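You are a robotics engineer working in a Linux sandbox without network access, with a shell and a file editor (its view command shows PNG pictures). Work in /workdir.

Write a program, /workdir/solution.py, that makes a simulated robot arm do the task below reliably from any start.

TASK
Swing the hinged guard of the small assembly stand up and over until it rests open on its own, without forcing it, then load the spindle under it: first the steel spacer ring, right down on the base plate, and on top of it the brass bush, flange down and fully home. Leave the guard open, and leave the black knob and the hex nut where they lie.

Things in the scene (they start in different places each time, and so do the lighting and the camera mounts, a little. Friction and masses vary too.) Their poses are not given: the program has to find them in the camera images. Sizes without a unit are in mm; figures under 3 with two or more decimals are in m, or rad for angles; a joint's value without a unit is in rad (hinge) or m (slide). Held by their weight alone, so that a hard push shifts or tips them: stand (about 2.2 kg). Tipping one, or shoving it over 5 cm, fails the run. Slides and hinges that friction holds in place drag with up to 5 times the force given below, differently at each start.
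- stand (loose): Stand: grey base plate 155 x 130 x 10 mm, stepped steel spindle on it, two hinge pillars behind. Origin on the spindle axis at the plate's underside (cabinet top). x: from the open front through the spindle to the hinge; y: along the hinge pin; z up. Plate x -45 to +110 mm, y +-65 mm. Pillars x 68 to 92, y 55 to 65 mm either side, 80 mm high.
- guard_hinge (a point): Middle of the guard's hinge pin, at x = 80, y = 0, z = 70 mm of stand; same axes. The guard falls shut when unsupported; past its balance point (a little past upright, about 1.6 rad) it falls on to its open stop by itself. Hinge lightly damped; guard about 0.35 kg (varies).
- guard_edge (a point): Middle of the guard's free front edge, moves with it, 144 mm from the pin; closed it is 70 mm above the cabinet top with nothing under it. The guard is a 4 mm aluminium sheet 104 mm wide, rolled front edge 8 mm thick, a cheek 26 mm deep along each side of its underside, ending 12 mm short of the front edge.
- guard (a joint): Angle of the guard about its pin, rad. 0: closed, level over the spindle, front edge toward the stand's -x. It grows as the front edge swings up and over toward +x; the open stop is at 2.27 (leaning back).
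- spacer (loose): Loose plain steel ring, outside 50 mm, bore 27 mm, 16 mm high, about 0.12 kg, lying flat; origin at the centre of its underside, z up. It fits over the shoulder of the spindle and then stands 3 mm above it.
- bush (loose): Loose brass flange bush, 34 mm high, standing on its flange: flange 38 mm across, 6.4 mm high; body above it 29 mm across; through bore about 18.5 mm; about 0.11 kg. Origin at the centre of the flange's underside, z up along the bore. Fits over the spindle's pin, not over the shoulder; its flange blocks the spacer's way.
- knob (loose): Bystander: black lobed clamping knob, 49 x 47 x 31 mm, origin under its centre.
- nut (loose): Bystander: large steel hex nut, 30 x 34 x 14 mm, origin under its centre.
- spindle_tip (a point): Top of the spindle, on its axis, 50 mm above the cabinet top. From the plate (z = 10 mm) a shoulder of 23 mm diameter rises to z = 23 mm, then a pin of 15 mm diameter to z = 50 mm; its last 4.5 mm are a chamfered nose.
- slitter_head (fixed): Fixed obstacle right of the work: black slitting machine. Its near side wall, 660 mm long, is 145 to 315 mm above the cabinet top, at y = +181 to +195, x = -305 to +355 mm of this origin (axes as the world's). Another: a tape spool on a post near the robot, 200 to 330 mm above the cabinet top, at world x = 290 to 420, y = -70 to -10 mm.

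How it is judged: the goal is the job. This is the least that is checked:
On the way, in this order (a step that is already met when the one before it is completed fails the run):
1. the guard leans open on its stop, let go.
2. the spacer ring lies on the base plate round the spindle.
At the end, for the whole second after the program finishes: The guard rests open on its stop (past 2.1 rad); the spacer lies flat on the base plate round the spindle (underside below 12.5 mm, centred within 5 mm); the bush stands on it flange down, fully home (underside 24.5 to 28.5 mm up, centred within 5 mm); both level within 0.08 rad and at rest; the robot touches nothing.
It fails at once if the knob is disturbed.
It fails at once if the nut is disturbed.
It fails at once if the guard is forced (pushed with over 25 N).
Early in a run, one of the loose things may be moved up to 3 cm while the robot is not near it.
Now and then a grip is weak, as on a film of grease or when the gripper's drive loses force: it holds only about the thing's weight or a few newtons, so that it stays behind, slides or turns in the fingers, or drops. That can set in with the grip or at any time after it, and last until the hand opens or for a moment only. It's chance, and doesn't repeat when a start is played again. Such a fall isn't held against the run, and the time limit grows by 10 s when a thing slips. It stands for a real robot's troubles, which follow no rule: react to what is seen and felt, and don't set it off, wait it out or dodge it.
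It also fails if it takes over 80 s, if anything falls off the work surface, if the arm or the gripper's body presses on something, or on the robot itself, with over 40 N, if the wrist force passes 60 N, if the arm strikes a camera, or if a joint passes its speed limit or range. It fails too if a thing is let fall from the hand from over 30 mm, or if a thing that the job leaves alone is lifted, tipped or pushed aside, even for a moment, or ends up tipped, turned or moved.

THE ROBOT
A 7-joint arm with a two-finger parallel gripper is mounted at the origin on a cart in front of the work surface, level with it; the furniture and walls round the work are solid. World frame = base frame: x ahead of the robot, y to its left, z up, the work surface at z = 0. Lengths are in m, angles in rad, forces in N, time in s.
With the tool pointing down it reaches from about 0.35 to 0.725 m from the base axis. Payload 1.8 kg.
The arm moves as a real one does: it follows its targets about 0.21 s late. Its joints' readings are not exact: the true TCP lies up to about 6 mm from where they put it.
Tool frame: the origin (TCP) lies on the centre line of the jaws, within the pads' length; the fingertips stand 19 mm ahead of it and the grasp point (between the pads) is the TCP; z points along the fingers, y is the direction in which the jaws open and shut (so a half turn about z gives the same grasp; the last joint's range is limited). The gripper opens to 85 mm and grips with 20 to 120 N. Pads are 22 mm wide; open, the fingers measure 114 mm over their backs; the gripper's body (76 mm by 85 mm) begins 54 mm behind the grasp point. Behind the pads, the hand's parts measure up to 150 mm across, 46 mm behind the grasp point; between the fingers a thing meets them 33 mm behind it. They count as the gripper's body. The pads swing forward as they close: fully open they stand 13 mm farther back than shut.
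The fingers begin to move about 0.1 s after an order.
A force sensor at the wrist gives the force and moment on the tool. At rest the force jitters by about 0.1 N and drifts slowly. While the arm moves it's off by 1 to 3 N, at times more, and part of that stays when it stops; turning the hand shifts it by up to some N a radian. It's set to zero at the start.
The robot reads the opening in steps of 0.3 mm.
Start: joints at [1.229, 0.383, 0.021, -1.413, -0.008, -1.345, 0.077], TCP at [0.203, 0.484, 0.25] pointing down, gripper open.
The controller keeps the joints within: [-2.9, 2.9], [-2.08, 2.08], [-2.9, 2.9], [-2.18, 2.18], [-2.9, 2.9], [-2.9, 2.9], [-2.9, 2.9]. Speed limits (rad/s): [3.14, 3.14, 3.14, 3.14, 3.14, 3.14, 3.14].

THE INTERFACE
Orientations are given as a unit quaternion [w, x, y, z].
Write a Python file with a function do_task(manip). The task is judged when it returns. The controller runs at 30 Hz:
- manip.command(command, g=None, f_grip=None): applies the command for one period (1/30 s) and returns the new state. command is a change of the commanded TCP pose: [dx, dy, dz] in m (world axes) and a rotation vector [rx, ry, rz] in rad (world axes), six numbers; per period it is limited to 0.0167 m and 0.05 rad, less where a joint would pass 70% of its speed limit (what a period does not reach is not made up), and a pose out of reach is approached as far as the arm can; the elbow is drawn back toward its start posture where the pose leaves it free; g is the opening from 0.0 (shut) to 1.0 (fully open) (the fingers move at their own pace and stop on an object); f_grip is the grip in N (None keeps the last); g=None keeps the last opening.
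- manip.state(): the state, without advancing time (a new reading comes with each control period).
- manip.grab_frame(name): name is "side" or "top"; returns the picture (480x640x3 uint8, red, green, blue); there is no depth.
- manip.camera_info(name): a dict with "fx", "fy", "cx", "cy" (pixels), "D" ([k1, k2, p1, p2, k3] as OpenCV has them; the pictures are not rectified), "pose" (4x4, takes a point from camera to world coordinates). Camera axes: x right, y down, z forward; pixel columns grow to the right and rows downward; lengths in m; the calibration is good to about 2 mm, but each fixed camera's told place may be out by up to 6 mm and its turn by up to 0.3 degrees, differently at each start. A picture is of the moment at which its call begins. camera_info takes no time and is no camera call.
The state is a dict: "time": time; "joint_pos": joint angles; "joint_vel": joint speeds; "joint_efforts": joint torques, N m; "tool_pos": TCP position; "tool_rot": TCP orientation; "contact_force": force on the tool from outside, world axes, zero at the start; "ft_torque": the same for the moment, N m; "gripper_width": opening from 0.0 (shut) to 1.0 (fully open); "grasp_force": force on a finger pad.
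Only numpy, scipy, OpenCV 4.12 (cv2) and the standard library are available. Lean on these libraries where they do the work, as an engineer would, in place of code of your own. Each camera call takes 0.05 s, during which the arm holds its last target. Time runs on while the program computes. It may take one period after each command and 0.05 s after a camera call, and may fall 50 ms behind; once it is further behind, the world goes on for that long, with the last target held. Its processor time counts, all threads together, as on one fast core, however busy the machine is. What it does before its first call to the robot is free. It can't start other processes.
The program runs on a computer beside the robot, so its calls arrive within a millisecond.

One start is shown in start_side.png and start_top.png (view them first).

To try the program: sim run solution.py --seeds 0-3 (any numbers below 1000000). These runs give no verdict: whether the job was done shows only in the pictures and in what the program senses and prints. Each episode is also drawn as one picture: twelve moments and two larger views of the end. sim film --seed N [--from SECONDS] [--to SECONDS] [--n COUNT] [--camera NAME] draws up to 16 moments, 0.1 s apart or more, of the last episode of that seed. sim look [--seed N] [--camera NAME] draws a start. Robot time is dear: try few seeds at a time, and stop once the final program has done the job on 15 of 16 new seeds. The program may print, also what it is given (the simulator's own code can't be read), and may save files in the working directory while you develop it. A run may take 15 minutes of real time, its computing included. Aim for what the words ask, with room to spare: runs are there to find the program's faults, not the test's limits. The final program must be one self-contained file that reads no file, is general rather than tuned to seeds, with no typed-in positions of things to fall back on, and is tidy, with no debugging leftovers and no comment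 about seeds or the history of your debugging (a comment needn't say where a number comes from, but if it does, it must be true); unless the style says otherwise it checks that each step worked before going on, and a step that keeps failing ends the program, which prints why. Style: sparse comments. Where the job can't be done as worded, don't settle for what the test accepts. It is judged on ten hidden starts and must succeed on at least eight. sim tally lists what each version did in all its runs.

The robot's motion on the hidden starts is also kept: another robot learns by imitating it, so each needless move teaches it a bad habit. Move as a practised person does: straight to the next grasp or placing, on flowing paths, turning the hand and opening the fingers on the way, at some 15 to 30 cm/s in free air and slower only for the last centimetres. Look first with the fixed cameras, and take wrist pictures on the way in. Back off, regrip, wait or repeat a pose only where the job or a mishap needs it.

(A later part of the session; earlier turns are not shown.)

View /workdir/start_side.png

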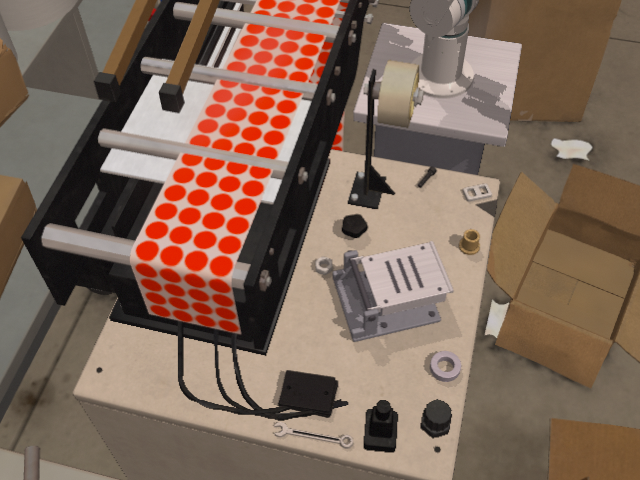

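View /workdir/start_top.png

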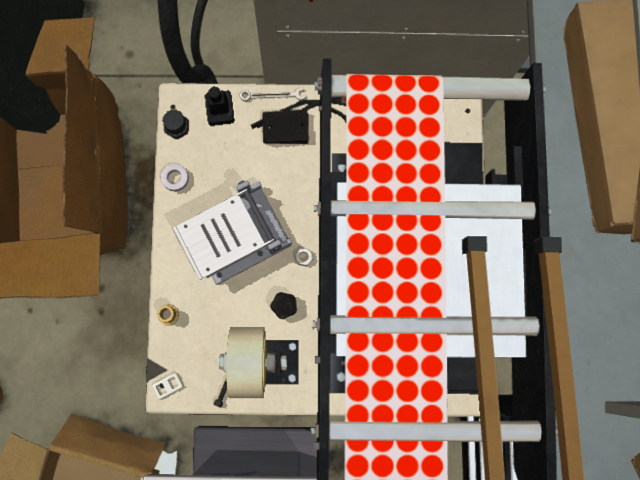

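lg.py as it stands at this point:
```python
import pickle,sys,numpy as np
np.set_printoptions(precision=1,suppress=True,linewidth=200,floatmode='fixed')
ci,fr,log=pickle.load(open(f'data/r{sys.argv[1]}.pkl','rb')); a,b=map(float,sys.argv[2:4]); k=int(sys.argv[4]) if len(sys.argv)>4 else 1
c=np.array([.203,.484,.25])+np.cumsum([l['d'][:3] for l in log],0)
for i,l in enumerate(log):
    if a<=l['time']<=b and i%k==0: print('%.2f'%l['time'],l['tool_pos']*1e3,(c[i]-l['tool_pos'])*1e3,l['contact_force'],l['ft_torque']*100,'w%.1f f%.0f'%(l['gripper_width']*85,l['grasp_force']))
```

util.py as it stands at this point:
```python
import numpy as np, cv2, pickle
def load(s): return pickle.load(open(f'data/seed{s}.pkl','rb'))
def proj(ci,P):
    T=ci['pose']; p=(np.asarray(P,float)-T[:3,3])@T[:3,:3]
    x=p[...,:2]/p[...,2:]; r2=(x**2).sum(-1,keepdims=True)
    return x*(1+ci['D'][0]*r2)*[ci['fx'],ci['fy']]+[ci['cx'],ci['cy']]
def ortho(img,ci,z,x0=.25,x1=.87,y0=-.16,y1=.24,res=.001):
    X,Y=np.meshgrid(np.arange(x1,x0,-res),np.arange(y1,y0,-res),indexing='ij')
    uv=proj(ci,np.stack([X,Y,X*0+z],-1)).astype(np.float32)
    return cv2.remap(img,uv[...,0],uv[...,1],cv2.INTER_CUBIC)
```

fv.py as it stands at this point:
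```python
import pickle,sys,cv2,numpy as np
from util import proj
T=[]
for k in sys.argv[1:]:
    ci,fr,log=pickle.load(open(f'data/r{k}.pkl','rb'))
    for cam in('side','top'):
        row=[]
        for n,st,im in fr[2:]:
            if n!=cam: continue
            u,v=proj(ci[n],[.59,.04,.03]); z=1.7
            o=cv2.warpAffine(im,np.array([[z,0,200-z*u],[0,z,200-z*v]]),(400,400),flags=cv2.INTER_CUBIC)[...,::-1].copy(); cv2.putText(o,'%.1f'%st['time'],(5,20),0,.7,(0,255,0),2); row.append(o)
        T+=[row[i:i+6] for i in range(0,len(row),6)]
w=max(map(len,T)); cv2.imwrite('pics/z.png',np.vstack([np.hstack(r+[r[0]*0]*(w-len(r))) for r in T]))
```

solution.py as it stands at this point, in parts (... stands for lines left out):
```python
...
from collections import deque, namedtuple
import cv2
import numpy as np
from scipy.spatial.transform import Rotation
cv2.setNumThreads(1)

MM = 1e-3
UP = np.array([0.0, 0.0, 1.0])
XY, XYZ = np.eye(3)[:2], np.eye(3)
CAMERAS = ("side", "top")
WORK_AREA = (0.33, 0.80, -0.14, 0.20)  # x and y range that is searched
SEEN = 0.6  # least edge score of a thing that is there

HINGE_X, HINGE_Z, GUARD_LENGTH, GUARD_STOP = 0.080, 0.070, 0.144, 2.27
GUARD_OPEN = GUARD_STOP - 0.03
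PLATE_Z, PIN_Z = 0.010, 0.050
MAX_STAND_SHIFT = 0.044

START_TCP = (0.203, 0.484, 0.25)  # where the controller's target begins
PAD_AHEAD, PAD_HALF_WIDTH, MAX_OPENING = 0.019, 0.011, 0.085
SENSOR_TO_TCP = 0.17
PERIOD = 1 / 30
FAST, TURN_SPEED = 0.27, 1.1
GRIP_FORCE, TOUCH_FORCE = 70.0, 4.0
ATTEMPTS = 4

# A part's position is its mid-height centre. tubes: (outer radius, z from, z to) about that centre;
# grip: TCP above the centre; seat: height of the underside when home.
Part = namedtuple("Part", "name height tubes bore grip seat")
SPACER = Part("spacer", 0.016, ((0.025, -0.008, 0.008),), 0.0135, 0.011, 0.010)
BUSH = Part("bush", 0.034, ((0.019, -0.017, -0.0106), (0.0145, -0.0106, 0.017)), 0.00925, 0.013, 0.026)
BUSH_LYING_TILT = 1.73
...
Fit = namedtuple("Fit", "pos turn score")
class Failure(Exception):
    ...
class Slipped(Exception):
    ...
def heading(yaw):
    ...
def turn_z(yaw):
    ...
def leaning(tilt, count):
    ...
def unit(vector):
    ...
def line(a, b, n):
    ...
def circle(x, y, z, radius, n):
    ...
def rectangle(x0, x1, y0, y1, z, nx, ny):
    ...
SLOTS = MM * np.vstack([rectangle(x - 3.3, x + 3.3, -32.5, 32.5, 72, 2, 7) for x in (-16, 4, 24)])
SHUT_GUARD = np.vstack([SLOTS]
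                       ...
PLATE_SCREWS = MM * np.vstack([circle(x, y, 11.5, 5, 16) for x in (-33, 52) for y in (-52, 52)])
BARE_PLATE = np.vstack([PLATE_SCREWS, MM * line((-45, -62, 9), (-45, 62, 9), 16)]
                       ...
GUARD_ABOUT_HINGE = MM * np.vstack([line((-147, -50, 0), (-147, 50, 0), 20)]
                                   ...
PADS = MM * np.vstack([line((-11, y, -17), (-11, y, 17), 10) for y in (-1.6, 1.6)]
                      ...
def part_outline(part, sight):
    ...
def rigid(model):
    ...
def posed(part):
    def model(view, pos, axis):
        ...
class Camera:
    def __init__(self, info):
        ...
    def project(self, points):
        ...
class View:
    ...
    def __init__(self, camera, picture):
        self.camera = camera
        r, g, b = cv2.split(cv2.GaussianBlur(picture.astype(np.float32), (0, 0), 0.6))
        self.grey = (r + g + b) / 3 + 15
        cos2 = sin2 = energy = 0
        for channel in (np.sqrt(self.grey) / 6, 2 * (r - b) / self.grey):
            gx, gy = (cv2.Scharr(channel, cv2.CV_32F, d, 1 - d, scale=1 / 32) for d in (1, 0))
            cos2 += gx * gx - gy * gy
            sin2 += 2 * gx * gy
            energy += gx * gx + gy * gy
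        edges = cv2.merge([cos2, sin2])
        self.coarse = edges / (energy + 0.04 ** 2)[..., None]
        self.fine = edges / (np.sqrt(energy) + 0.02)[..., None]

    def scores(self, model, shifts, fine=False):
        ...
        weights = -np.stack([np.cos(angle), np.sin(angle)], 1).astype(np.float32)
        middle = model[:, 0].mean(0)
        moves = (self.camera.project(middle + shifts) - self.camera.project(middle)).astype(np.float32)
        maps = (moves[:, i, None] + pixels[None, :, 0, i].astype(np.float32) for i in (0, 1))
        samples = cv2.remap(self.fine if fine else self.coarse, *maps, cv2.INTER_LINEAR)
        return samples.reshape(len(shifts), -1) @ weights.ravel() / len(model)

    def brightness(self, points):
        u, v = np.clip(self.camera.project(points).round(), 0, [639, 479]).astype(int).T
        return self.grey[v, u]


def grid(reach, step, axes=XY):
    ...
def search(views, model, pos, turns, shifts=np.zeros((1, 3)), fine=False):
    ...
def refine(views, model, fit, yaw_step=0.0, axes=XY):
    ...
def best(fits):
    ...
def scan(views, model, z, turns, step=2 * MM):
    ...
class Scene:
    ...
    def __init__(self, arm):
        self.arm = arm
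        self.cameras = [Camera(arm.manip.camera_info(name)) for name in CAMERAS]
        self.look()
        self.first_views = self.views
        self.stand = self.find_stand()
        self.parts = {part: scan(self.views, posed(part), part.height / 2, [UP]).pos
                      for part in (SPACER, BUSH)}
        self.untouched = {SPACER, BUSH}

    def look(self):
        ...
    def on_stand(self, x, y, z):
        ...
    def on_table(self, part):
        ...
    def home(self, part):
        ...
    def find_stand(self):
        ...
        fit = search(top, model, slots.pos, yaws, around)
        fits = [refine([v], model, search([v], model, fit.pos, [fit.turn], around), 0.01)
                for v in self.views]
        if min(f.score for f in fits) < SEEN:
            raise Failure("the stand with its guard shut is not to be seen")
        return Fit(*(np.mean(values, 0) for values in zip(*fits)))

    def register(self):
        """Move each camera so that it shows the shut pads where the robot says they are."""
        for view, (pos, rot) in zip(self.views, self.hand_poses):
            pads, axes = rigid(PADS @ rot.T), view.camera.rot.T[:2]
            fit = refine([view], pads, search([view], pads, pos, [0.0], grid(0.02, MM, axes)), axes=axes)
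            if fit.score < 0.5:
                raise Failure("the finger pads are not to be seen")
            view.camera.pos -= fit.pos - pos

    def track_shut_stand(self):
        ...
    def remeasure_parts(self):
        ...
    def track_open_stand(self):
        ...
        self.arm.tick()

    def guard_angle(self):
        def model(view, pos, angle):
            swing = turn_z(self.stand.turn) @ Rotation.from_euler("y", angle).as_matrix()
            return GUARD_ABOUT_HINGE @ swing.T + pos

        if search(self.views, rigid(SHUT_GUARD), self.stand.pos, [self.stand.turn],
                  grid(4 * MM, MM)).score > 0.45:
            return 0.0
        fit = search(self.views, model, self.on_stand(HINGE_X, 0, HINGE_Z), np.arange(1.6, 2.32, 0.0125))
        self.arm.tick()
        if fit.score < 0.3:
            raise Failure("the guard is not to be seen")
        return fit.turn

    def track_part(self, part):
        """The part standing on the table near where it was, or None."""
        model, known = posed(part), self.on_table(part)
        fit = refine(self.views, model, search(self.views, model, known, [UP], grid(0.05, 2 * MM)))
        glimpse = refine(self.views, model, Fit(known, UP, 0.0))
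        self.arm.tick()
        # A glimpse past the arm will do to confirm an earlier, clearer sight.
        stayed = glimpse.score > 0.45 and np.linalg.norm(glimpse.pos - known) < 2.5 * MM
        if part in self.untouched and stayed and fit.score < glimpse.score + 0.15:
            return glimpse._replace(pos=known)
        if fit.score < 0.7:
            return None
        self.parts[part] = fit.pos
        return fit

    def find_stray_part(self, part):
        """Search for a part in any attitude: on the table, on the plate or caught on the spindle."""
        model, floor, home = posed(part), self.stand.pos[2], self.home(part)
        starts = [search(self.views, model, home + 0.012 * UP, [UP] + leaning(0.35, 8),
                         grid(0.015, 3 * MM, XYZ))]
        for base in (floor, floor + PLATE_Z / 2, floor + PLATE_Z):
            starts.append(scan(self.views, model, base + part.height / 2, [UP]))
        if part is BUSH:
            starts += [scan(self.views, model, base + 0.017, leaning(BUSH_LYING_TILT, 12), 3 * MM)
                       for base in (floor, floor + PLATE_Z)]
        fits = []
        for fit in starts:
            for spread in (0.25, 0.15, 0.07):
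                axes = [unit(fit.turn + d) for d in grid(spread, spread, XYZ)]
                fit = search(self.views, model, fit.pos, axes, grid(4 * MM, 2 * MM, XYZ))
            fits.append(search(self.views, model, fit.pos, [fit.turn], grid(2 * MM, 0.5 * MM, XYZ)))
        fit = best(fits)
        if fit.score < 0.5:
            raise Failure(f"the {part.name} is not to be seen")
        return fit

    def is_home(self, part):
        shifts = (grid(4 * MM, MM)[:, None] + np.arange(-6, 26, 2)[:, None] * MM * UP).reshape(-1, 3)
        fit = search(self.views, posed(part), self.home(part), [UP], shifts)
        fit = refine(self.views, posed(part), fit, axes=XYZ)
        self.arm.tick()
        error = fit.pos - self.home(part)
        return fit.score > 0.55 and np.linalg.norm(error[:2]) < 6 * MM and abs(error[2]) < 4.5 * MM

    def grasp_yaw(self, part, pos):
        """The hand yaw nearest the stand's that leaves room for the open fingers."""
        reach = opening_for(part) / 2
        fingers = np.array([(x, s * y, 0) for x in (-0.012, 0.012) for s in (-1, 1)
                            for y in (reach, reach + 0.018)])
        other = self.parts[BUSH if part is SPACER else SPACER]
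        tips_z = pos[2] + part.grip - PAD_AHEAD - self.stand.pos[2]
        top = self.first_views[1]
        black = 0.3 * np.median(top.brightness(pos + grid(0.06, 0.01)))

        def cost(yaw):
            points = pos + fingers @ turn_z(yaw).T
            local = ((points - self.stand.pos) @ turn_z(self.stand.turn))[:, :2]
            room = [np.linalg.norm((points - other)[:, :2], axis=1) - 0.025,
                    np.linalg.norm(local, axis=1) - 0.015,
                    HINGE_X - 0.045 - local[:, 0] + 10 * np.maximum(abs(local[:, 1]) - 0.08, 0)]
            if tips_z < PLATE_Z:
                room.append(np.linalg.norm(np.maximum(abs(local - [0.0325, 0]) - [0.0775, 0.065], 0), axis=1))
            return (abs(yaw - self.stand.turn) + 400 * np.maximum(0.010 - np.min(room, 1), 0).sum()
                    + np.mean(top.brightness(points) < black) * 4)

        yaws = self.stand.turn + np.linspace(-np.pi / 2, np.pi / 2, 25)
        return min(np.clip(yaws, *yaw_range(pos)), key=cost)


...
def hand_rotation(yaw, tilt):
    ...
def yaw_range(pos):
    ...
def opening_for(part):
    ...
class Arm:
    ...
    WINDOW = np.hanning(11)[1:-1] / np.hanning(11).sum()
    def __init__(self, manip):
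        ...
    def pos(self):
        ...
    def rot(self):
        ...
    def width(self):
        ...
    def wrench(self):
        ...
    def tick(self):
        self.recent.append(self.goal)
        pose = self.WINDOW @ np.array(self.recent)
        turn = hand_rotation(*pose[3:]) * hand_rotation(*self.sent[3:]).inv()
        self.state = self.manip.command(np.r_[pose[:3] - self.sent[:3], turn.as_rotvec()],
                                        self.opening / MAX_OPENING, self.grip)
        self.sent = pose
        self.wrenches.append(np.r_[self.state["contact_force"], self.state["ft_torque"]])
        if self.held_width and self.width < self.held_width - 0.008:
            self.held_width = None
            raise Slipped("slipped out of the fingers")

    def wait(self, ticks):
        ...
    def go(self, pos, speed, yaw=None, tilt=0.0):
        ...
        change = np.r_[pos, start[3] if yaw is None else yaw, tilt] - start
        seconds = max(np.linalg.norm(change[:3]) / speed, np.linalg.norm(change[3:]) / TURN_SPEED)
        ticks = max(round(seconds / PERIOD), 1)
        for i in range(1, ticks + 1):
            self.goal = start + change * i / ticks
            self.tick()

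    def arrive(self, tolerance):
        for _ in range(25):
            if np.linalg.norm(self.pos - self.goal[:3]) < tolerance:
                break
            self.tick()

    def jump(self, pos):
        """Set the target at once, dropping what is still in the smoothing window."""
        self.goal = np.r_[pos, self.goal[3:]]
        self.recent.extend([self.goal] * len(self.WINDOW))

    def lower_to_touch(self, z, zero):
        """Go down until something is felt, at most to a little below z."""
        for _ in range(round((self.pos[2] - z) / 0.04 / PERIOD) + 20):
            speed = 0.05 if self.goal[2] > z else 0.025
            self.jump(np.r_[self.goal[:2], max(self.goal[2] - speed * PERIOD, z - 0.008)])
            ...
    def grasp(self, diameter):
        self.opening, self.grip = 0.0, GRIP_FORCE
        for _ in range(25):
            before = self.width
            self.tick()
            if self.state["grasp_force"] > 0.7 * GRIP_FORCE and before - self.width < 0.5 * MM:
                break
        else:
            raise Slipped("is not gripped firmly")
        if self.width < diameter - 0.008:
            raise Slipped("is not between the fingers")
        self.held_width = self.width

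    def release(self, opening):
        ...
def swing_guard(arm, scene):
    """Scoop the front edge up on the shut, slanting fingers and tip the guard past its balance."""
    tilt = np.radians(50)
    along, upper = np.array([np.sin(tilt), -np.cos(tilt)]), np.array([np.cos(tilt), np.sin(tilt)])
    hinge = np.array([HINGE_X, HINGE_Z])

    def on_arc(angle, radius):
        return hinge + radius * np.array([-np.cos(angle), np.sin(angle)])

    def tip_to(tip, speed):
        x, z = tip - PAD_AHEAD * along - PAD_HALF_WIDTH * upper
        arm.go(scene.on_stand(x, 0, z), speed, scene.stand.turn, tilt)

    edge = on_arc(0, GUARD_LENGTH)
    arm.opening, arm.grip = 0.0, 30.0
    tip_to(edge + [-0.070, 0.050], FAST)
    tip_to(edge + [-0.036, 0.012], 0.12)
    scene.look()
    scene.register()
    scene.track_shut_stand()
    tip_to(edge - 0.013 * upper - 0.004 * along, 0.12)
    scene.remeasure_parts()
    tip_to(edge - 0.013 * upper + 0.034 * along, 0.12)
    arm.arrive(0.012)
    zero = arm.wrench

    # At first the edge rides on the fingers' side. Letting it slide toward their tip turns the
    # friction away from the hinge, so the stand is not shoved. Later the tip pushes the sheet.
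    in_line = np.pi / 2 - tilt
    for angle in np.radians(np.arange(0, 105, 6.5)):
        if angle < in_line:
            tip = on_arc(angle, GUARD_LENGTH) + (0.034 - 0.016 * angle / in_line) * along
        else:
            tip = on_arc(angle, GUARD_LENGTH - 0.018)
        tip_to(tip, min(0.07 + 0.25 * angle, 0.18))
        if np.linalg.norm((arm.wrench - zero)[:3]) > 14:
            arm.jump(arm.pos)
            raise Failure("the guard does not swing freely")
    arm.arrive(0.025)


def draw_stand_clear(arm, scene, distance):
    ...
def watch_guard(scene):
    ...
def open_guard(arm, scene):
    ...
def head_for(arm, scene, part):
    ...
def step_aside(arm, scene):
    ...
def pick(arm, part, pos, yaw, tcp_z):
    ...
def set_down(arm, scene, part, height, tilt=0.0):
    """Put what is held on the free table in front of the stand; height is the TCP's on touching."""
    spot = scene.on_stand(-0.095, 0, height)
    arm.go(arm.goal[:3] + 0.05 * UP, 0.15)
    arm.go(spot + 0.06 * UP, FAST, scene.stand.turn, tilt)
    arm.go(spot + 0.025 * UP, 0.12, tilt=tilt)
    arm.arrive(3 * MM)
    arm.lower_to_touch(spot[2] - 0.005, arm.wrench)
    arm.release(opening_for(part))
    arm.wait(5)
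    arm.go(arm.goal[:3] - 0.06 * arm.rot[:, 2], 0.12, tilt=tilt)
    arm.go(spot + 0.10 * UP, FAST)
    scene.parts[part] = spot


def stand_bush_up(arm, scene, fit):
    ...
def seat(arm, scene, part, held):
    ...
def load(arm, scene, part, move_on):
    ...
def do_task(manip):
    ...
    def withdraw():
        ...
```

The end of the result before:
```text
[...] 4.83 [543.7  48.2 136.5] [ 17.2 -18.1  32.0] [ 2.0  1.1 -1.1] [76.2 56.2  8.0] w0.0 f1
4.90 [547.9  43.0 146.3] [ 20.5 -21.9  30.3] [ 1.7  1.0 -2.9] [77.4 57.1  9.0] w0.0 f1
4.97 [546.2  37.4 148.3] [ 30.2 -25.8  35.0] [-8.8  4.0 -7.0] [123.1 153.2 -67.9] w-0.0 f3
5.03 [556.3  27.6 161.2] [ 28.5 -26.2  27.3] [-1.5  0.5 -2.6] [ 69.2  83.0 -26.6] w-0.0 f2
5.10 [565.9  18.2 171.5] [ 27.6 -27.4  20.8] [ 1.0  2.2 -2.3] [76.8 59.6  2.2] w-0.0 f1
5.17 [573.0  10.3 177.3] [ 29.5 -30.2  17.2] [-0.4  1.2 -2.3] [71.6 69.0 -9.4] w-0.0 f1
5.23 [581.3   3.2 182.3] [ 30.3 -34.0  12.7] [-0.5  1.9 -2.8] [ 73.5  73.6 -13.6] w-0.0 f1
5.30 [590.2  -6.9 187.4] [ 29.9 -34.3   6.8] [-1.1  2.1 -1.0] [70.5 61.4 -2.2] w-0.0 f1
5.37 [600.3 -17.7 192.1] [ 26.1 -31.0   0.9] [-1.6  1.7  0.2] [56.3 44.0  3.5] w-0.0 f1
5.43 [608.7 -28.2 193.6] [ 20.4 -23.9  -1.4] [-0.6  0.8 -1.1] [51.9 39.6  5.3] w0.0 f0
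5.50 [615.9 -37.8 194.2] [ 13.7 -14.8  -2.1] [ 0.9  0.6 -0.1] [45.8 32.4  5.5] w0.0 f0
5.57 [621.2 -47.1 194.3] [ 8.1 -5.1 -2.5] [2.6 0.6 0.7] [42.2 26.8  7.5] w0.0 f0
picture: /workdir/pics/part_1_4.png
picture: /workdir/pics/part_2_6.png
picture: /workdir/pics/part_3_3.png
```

```bash
cd /workdir; python3 lg.py 3724700 3.9 5.8 2; python3 lg.py 3896030 3.9 5.8 2; sim film --seed 4 --from 4.3 --to 5.8 --n 16 --camera top;  sim film --seed 6 --from 4.2 --to 6.5 --n 16 --camera top
```

View /workdir/pics/part_4_4.png

View /workdir/pics/part_5_6.png

```text
3.95 [548.2  82.0  41.8] [ 3.7 -4.2  7.1] [-0.3 -0.5 -1.0] [41.0 33.4 -2.2] w0.0 f0
4.02 [547.9  81.1  41.7] [ 4.7 -4.2 12.4] [-1.3 -1.3 -1.8] [44.1 38.3 -7.5] w0.0 f0
4.08 [548.8  80.7  44.0] [ 3.8 -3.9 16.9] [-1.7 -1.4 -1.1] [43.9 34.5 -4.7] w0.0 f0
4.15 [549.3  79.7  48.0] [ 3.3 -2.8 20.5] [-0.6 -0.7 -2.1] [44.3 38.0 -7.8] w0.0 f0
4.22 [549.3  79.7  52.4] [ 3.3 -3.0 24.6] [-1.8  2.0 -4.6] [98.1 69.1  3.5] w0.0 f2
4.28 [549.7  79.3  59.6] [ 3.4 -3.2 27.0] [-2.8  3.6 -4.1] [101.6  79.0  -4.0] w0.0 f2
4.35 [550.4  78.4  68.1] [ 3.6 -3.5 29.2] [-2.8  3.2 -3.4] [96.6 76.4 -5.4] w0.0 f2
4.42 [551.4  77.3  77.5] [ 4.0 -4.2 31.0] [-3.3  2.4 -4.2] [89.0 68.6 -2.4] w0.0 f2
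4.48 [552.7  75.6  87.7] [ 4.5 -4.9 31.8] [-0.3 -0.2 -4.4] [82.8 56.1  7.3] w0.0 f1
4.55 [554.1  73.3  98.4] [ 5.4 -5.7 31.8] [-1.4 -0.3 -3.9] [79.0 50.8  8.7] w0.0 f1
4.62 [555.0  70.9 108.6] [ 7.3 -7.0 31.9] [-0.3 -0.2 -3.9] [81.0 56.4  4.8] w0.0 f1
4.68 [556.5  68.1 118.9] [ 9.7 -9.3 31.9] [-1.9 -0.9 -3.5] [79.8 57.5  1.7] w0.0 f1
4.75 [558.5  64.7 129.2] [ 12.7 -12.7  31.9] [-0.6 -0.9 -3.5] [79.2 58.1 -0.4] w0.0 f1
4.82 [561.3  60.5 139.2] [ 16.2 -16.9  31.3] [-0.1 -0.2 -3.8] [81.9 60.2  0.5] w0.0 f1
4.88 [564.4  55.4 148.1] [ 20.1 -21.1  30.4] [-1.1  0.2 -5.4] [83.0 65.8 -4.2] w0.0 f1
4.95 [569.7  48.6 157.8] [ 22.3 -24.3  27.5] [-1.3 -0.3 -4.2] [88.0 68.3 -3.8] w0.0 f1
5.02 [575.0  41.6 165.7] [ 24.9 -27.9  24.9] [-0.9  1.1 -4.0] [95.3 73.2 -4.2] w0.0 f1
5.08 [581.5  33.0 173.5] [ 26.6 -30.2  20.8] [-0.8 -0.6 -3.9] [86.0 70.9 -8.7] w0.0 f1
5.15 [588.8  23.6 179.9] [ 27.8 -32.1  16.5] [-1.2  0.3 -4.0] [ 82.5  70.6 -10.6] w-0.0 f1
5.22 [596.6  13.4 185.2] [ 28.4 -33.3  11.8] [-3.4  0.2 -4.0] [ 77.8  68.0 -11.0] w-0.0 f1
5.28 [605.0   2.8 189.9] [ 28.2 -33.3   6.3] [-1.7  1.1 -3.5] [74.5 61.3 -8.1] w-0.0 f1
5.35 [613.9  -8.4 194.6] [ 25.1 -30.0   0.4] [-0.3 -0.1 -2.8] [60.8 51.6 -6.4] w-0.0 f1
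5.42 [622.1 -19.5 196.7] [ 19.5 -22.3  -2.5] [-0.5 -1.5 -2.0] [54.5 40.4 -2.3] w0.0 f0
5.48 [628.9 -29.7 197.3] [ 13.1 -12.7  -3.3] [ 0.4 -1.5 -0.4] [49.4 37.0 -2.0] w0.0 f0
5.55 [633.9 -39.3 197.5] [ 7.2 -1.9 -4.2] [ 0.7 -2.5  1.0] [39.5 30.1 -3.7] w0.0 f0
5.62 [636.5 -43.5 197.0] [ 1.6  6.2 -5.8] [-0.6 -0.8 -0.4] [39.8 33.5 -6.5] w0.0 f0
5.68 [638.1 -43.6 196.0] [-4.9 13.0 -8.5] [-1.5 -1.1  0.5] [36.5 32.9 -7.6] w0.0 f0
5.75 [637.4 -41.4 191.6] [-10.1  18.5  -8.4] [-1.6 -0.8 -0.5] [40.9 30.9 -3.4] w0.0 f0
3.90 [560.4  53.8  42.7] [ 2.1  0.7 -2.9] [-0.4 -1.2 -0.3] [38.0 28.4 -4.8] w0.0 f0
3.97 [561.7  54.2  41.2] [ 1.5 -1.0  0.2] [-0.0  0.3 -0.4] [46.3 26.5  3.3] w0.0 f0
4.03 [561.6  54.2  40.4] [ 2.9 -2.9  3.9] [-0.6 -0.3 -1.0] [45.3 31.2 -1.7] w0.0 f0
4.10 [562.4  53.9  41.0] [ 3.3 -4.5  7.1] [-0.2  0.0 -0.0] [42.1 25.5  1.5] w0.0 f0
4.17 [562.1  53.1  41.1] [ 4.2 -4.7 12.3] [-0.5 -0.1 -1.1] [44.6 30.3 -1.7] w0.0 f0
4.23 [562.9  52.7  43.2] [ 3.5 -4.4 16.9] [ 0.4  0.2 -1.3] [45.3 29.1  0.3] w0.0 f0
4.30 [563.4  51.6  47.1] [ 2.9 -3.2 20.6] [ 0.1  0.1 -0.8] [46.6 29.9  0.8] w0.0 f0
4.37 [563.3  51.1  51.4] [ 3.1 -2.9 24.8] [-0.2  1.2 -4.4] [103.8  54.3  16.1] w0.0 f2
4.43 [563.6  51.0  58.6] [ 3.3 -3.4 27.3] [-2.5  3.8 -3.2] [112.6  65.8   7.4] w0.0 f2
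4.50 [564.0  50.5  66.9] [ 3.6 -4.1 29.7] [-2.8  3.9 -4.0] [109.5  68.6   2.8] w0.0 f2
4.57 [564.8  49.4  76.3] [ 4.0 -5.0 31.4] [-2.3  3.6 -3.0] [103.3  65.7   1.3] w0.0 f2
4.63 [566.0  47.6  86.7] [ 4.5 -5.8 32.1] [-2.0  2.3 -3.8] [94.6 53.4  9.4] w0.0 f2
4.70 [567.7  44.9  97.7] [ 4.8 -6.3 31.7] [ 1.4  1.0 -2.8] [86.1 41.3 16.7] w0.0 f1
4.77 [568.8  42.1 108.4] [ 6.2 -7.5 31.4] [-0.5  0.6 -4.7] [85.5 43.3 14.0] w0.0 f1
4.83 [569.8  39.2 118.5] [ 8.6 -9.9 31.7] [-0.2  1.7 -5.7] [86.7 47.1 10.8] w0.0 f1
4.90 [571.4  35.5 128.6] [ 11.5 -13.5  31.7] [-0.6  1.2 -4.9] [87.0 49.5  8.1] w0.0 f1
4.97 [573.8  31.1 138.6] [ 14.7 -17.9  31.1] [-0.5  0.3 -4.7] [89.0 51.8  7.4] w0.0 f1
5.03 [576.0  26.3 146.6] [ 18.8 -23.0  31.2] [-0.5  1.5 -7.5] [125.8  71.1   7.4] w0.0 f2
5.10 [580.3  19.0 156.1] [ 21.1 -26.2  28.4] [-1.3 -1.2 -5.2] [102.9  67.7  -2.9] w0.0 f2
5.17 [585.8  10.9 165.0] [ 22.7 -29.3  24.8] [-0.8 -0.0 -4.1] [95.8 66.2 -7.2] w-0.0 f1
5.23 [591.3   2.2 172.4] [ 24.4 -32.2  21.2] [-1.8 -1.2 -3.4] [100.1  66.3  -3.4] w0.0 f1
5.30 [598.0  -7.8 179.1] [ 25.3 -34.1  16.6] [-1.0  1.0 -4.3] [90.8 62.8 -5.8] w-0.0 f1
5.37 [605.3 -18.6 184.7] [ 25.5 -35.2  11.5] [-0.2  1.2 -1.8] [82.5 57.4 -5.9] w-0.0 f1
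5.43 [612.8 -30.1 189.3] [ 25.1 -35.1   6.1] [-0.8  1.5 -1.2] [76.4 50.2 -1.4] w-0.0 f1
5.50 [620.6 -41.9 193.9] [ 22.6 -31.6   0.2] [-1.6  0.6 -1.7] [66.6 44.6 -1.9] w-0.0 f1
5.57 [628.1 -53.9 196.6] [ 17.4 -23.2  -3.2] [ 0.8  0.2 -0.3] [53.6 32.7  2.9] w0.0 f0
5.63 [634.0 -65.2 197.4] [ 11.9 -12.5  -4.1] [-0.1  0.2 -0.2] [47.1 28.8  2.7] w0.0 f0
5.70 [637.9 -75.6 197.6] [ 7.1 -0.8 -5.0] [-1.0 -1.3  0.9] [30.0 25.0 -7.0] w0.0 f0
5.77 [640.6 -78.6 196.6] [ 1.8  6.3 -6.2] [-0.3 -0.2 -0.6] [44.4 27.1  1.4] w0.0 f0
picture: /workdir/pics/part_4_4.png
picture: /workdir/pics/part_5_6.png
```

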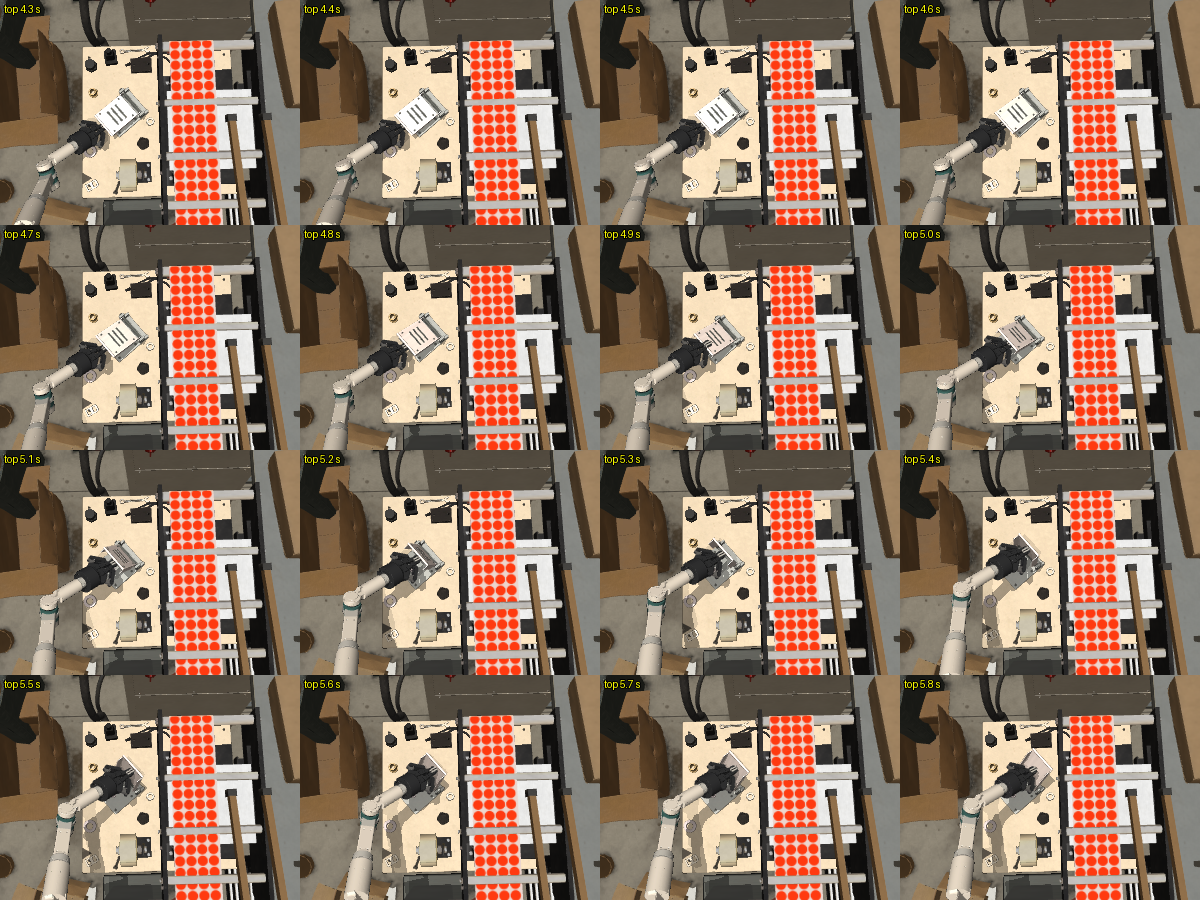

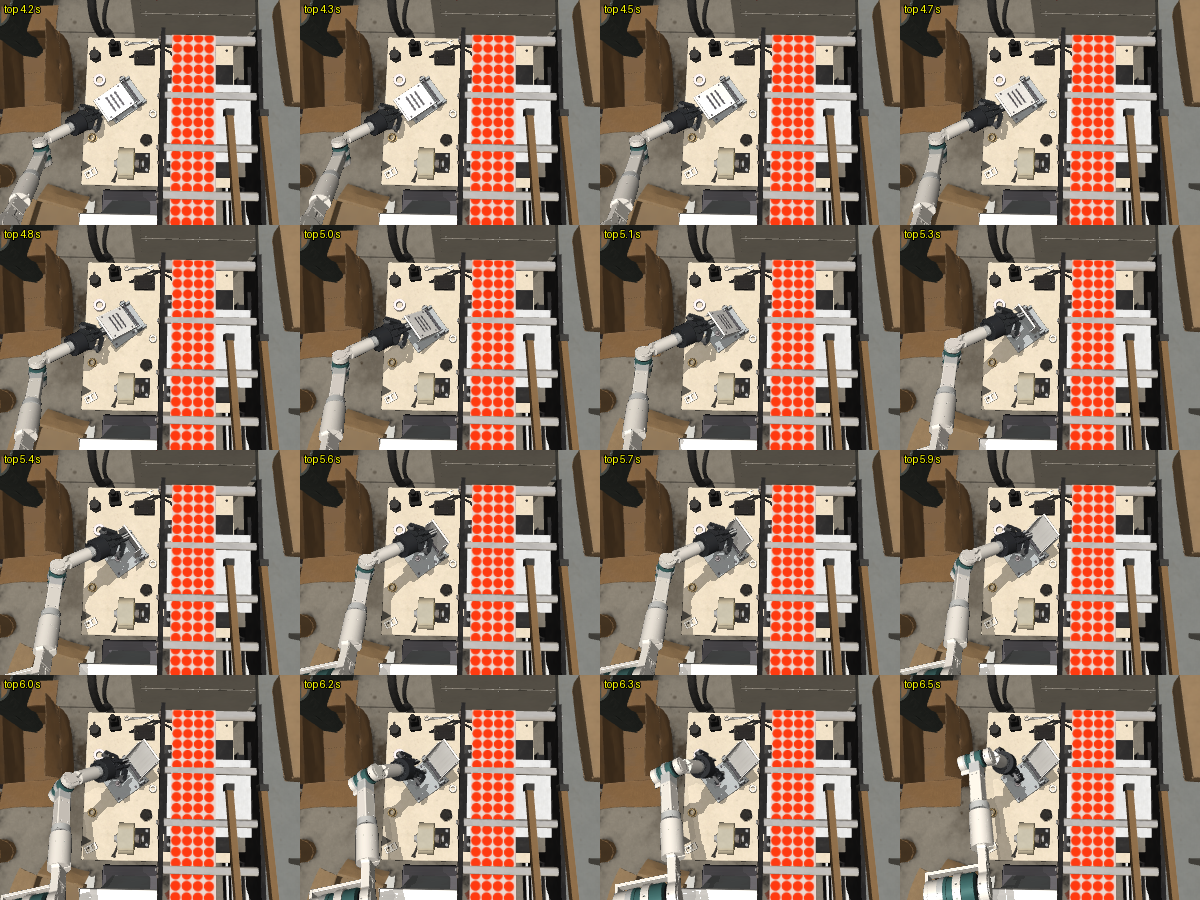

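```bash
cd /workdir; cat > idle.py <<'E'
import numpy as np, cv2
def do_task(m):
    prev=None
    while m.state()['time']<7.5:
        t=m.state()['time']; im=cv2.GaussianBlur(m.grab_frame('top')[120:400,130:340],(0,0),1).astype(int)
        if prev is not None:
            n=(abs(im-prev).max(2)>25).sum()
            if n>30: print('moved at %.1f px %d'%(t,n)); return
        prev=im
        for _ in range(4): m.command(np.zeros(6))
E
sim run idle.py --seeds 0-15 | grep -E "^seed.*ran|moved"
```

```text
seed 0: ran (8.82 s)
seed 1: ran (8.82 s)
seed 2: ran (8.82 s)
seed 3: ran (8.82 s)
seed 4: ran (8.82 s)
seed 5: ran (8.82 s)
seed 6: ran (8.82 s)
seed 7: ran (8.82 s)
seed 8: ran (8.82 s)
seed 9: ran (8.82 s)
seed 10: ran (8.82 s)
seed 11: ran (8.82 s)
seed 12: ran (8.82 s)
seed 13: ran (8.82 s)
seed 14: ran (8.82 s)
seed 15: ran (8.82 s)
```

```bash
cd /workdir; cat > idle.py <<'E'
import numpy as np, cv2
def do_task(m):
    prev=None; p=np.array([.203,.484,.25]); goal=np.array([.42,.22,.15])
    while m.state()['time']<7:
        s=m.state(); im=cv2.GaussianBlur(m.grab_frame('top')[120:300,200:340],(0,0),1).astype(int)
        if prev is not None:
            n=(abs(im-prev).max(2)>25).sum()
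            if n>500: print('moved at %.1f px %d'%(s['time'],n),s['tool_pos'].round(3))
        prev=im
        for _ in range(4):
            d=goal-p; d*=min(1,.012/(np.linalg.norm(d)+1e-9)); p=p+d
            m.command(np.r_[d,0,0,0])
E
for s in 3 4 6 9; do sim run idle.py --seeds $s | grep -E "^seed.*ran|moved"; done
```

```text
seed 3: ran (8.45 s)
    moved at 3.5 px 5981 [0.42 0.22 0.15]
seed 4: ran (8.45 s)
    moved at 3.5 px 4539 [0.42 0.22 0.15]
seed 6: ran (8.45 s)
    moved at 3.7 px 4817 [0.42 0.22 0.15]
seed 9: ran (8.45 s)
    moved at 0.7 px 5695 [0.283 0.389 0.215]
```

```bash
cd /workdir; cat > ed.py <<'E'
s=open('solution.py').read()
def sub(a,b,new):
    global s
    i=s.index(a); j=s.index(b,i); s=s[:i]+new+s[j:]
def rep(a,b):
    global s
    assert s.count(a)==1,a
    s=s.replace(a,b)
def save(): open('solution.py','w').write(s)
E
python3 - <<'E'
from ed import *
rep('''        turn = hand_rotation(*pose[3:]) *''','''        step = np.linalg.norm(pose[:3] - self.sent[:3])
        if step > MAX_STEP:
            pose[:3] = self.sent[:3] + (pose[:3] - self.sent[:3]) * MAX_STEP / step
        turn = hand_rotation(*pose[3:]) *''')
rep("PERIOD = 1 / 30\n","PERIOD, MAX_STEP = 1 / 30, 0.012\n")
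sub('    def arrive','    def jump','''    def arrive(self, tolerance):
        for tick in range(40):
            error = self.pos - self.goal[:3]
            if np.linalg.norm(error) < tolerance:
                break
            # The controller drops what it cannot reach; make that up once the arm has settled.
            if tick == 24 and np.linalg.norm(error) < 0.03:
                self.sent = self.sent + np.r_[error, 0, 0]
            self.tick()

''')
rep('''        self.grey = (r + g + b) / 3 + 15
''','''        self.grey = (r + g + b) / 3 + 15
        self.warmth = (r - b) / self.grey
''')
rep("2 * (r - b) / self.grey)","2 * self.warmth)")
sub('    def brightness','\n\ndef grid','''    def sample(self, image, points):
        u, v = np.clip(self.camera.project(points).round(), 0, [639, 479]).astype(int).T
        return image[v, u]
''')
rep("top.brightness(pos + grid(0.06, 0.01))","top.sample(top.grey, pos + grid(0.06, 0.01))")
rep("top.brightness(points)","top.sample(top.grey, points)")
sub('def posed','\n\n# -----','''def frame_along(axis):
    x = unit(np.cross([0.6, 0.8, 0.01], axis))
    return np.column_stack([x, np.cross(axis, x), axis])


def posed(part):
    def model(view, pos, axis):
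        rot = frame_along(axis)
        return part_outline(part, unit(view.camera.pos - pos) @ rot) @ rot.T + pos
    return model
''')
rep('''    def find_stray_part''','''    def has_colour_of(self, part, fit):
        wall = circle(0, 0, part.height / 3, (part.bore + part.tubes[-1][0]) / 2, 16)[:, 0]
        points = wall @ frame_along(fit.turn).T + fit.pos
        warmth = max(np.median(v.sample(v.warmth, points)) for v in self.views)
        return (warmth > BRASS_WARMTH) == (part is BUSH)

    def find_stray_part''')
rep("SEEN = 0.6  # least edge score of a thing that is there\n","SEEN = 0.6  # least edge score of a thing that is there\nBRASS_WARMTH = 0.45  # least excess of red over blue, relative to brightness\n")
rep('''        fit = best(fits)
        if fit.score < 0.5:
            raise Failure(f"the {part.name} is not to be seen")
        return fit
''','''        fits = [fit for fit in fits if fit.score > 0.45 and self.has_colour_of(part, fit)]
        if not fits:
            raise Failure(f"the {part.name} is not to be seen")
        return best(fits)
''')
rep('''        if fit.score < 0.7:
''','''        if fit.score < 0.7 or not self.has_colour_of(part, fit):
''')
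rep('''        return fit.score > 0.55 and np.linalg.norm(error[:2]) < 6 * MM and abs(error[2]) < 4.5 * MM''',
'''        return (fit.score > 0.5 and self.has_colour_of(part, fit)
                and np.linalg.norm(error[:2]) < 6 * MM and abs(error[2]) < 4.5 * MM)''')
rep('''        if self.width < diameter - 0.008:
            raise Slipped("is not between the fingers")''','''        if abs(self.width - diameter) > 0.009:
            raise Slipped("does not sit right between the fingers")''')
sub('''        if search(self.views, rigid(SHUT_GUARD), self.stand.pos''','''        fit = search(self.views, model, self.on_stand(HINGE_X''','''        shut = search(self.views, rigid(SHUT_GUARD), self.stand.pos, [self.stand.turn], grid(0.036, 2 * MM))
        if shut.score > 0.42:
            self.stand = shut
            return 0.0
''')
rep('''    def register(self):''','''    def register(self, weight):''')
rep("view.camera.pos -= fit.pos - pos","view.camera.pos -= weight * (fit.pos - pos)")
sub('''    tip_to(edge + [-0.070, 0.050], FAST)''','''    scene.remeasure_parts()''','''    tip_to(edge + [-0.070, 0.050], 0.16)
    for weight in (1.0, 0.5, 0.5):
        tip_to(edge + [-0.036, 0.012], 0.12)
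        scene.look()
        scene.register(weight)
        scene.track_shut_stand()
        seen_at = scene.stand.pos
        tip_to(edge - 0.013 * upper - 0.004 * along, 0.12)
        scene.look()
        scene.register(0.5)
        scene.track_shut_stand()
        if np.linalg.norm(scene.stand.pos - seen_at) < 0.008:
            break
    else:
        raise Failure("the stand does not keep still")
''')
rep("    scene.remeasure_parts()\n","")
rep("    arm.arrive(0.012)\n    zero","    scene.remeasure_parts()\n    arm.arrive(0.012)\n    zero")
rep('''    """Put what is held on the free table in front of the stand; height is the TCP's on touching."""
    spot = scene.on_stand(-0.095, 0, height)
''','''    """Put what is held on a free spot of the table; height is the TCP's on touching."""
    spot = scene.on_stand(-0.09, -0.045, height)
    if part is SPACER and np.linalg.norm((scene.parts[BUSH] - spot)[:2]) < 0.1:
        spot[:2] = scene.spacer_start[:2]
''')
rep('''        self.untouched = {''','''        self.spacer_start = self.parts[SPACER]
        self.untouched = {''')
save()
E
cat > t4.py <<'E'
import pickle,sys
from solution import *
np.set_printoptions(precision=2,suppress=True,linewidth=200)
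class Fake:
    def __init__(s,k):
        s.ci,s.fr,s.log=pickle.load(open(f'data/r{k}.pkl','rb')); s.i=0; s.manip=s
    def camera_info(s,n): return s.ci[n]
    def grab_frame(s,n): s.i+=1; return s.fr[s.i-1][2]
    def tick(s): pass
    pos=property(lambda s:s.fr[s.i][1]['tool_pos']); rot=property(lambda s:Rotation.from_quat(s.fr[s.i][1]['tool_rot'],scalar_first=True).as_matrix())
def warm(sc,part,fit):
    wall = circle(0, 0, part.height / 3, (part.bore + part.tubes[-1][0]) / 2, 16)[:, 0]
    return np.array([np.median(v.sample(v.warmth, wall @ frame_along(fit.turn).T + fit.pos)) for v in sc.views])
if __name__=='__main__':
  from util import load as ld
  class F2(Fake):
    def __init__(s,k):
        d=ld(k); s.ci={n:d[n][1] for n in CAMERAS}; s.fr=[(n,d['state'],d[n][0]) for n in CAMERAS]; s.i=0; s.manip=s
  for k in range(12):
    sc=Scene(F2(k)); print(k,*[warm(sc,p,Fit(sc.parts[p],UP,0)) for p in(SPACER,BUSH)],'table',warm(sc,SPACER,Fit(np.array([.4,.05,0]),UP,0)))
  for k in ('3743527','3622913','3902708'):
    a=Fake(k); sc=Scene(a); sc.look(); sc.register(1); sc.track_shut_stand(); a.i=len(a.fr)-2; sc.look(); sc.track_open_stand(); print('end',warm(sc,BUSH,Fit(sc.home(BUSH),UP,0)))
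  a=Fake('3896030'); sc=Scene(a); sc.look(); sc.register(1); sc.track_shut_stand(); T=[]
  while a.i<len(a.fr):
    t=a.fr[a.i][1]['time']; sc.look(); sc.track_open_stand()
    if min(abs(t-x) for x in(19.8,50,59,81.3))<.3:
        p=SPACER if t<30 else BUSH
        try: f=sc.find_stray_part(p)
        except Failure: f=Fit(sc.home(p),UP,0)
        print(t,f,warm(sc,p,f)); col=[]
        for v,fr in zip(sc.views,a.fr[a.i-2:a.i]):
            z=4;u=v.camera.project(sc.on_stand(-.05,0,0)); o=cv2.warpAffine(fr[2],np.array([[z,0,250-z*u[0]],[0,z,250-z*u[1]]]),(500,500),flags=cv2.INTER_CUBIC)
            for q in (v.camera.project(posed(p)(v,f.pos,f.turn)[:,0])-u)*z+250: cv2.circle(o,tuple(q.astype(int).tolist()),1,(255,0,0),-1)
            col.append(o)
        T.append(np.vstack(col))
  cv2.imwrite('pics/z.png',np.hstack(T)[...,::-1])
E
python3 t4.py
```

View /workdir/pics/z.png

```text
0 [0.05 0.02] [0.49 0.55] table [0.2  0.19]
1 [0.23 0.08] [0.6  0.56] table [0.31 0.26]
2 [0.08 0.06] [0.53 0.55] table [0.21 0.21]
3 [0.09 0.04] [0.52 0.45] table [0.21 0.17]
4 [0.08 0.  ] [0.52 0.49] table [0.25 0.14]
5 [ 0.15 -0.01] [0.61 0.59] table [0.28 0.2 ]
6 [0.03 0.09] [0.5  0.16] table [0.17 0.16]
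7 [0.08 0.04] [0.38 0.58] table [0.18 0.19]
8 [ 0.1  -0.01] [0.49 0.54] table [0.3  0.21]
9 [0.06 0.03] [0.44 0.57] table [0.21 0.18]
10 [0.1  0.02] [0.48 0.51] table [0.29 0.21]
11 [0.16 0.03] [0.43 0.58] table [0.22 0.19]
end [0.5  0.56]
end [0.47 0.48]
end [0.48 0.46]
19.7667 Fit(pos=array([0.54, 0.09, 0.01]), turn=array([-0.11,  0.18,  0.98]), score=np.float32(0.8019706)) [0.09 0.04]
50.0333 Fit(pos=array([0.56, 0.05, 0.04]), turn=array([0., 0., 1.]), score=0) [0.07 0.03]
59.025 Fit(pos=array([0.52, 0.12, 0.01]), turn=array([-0.35,  0.93, -0.15]), score=np.float32(0.59989274)) [0.55 0.6 ]
81.275 Fit(pos=array([0.56, 0.05, 0.04]), turn=array([0., 0., 1.]), score=0) [0.08 0.03]
```

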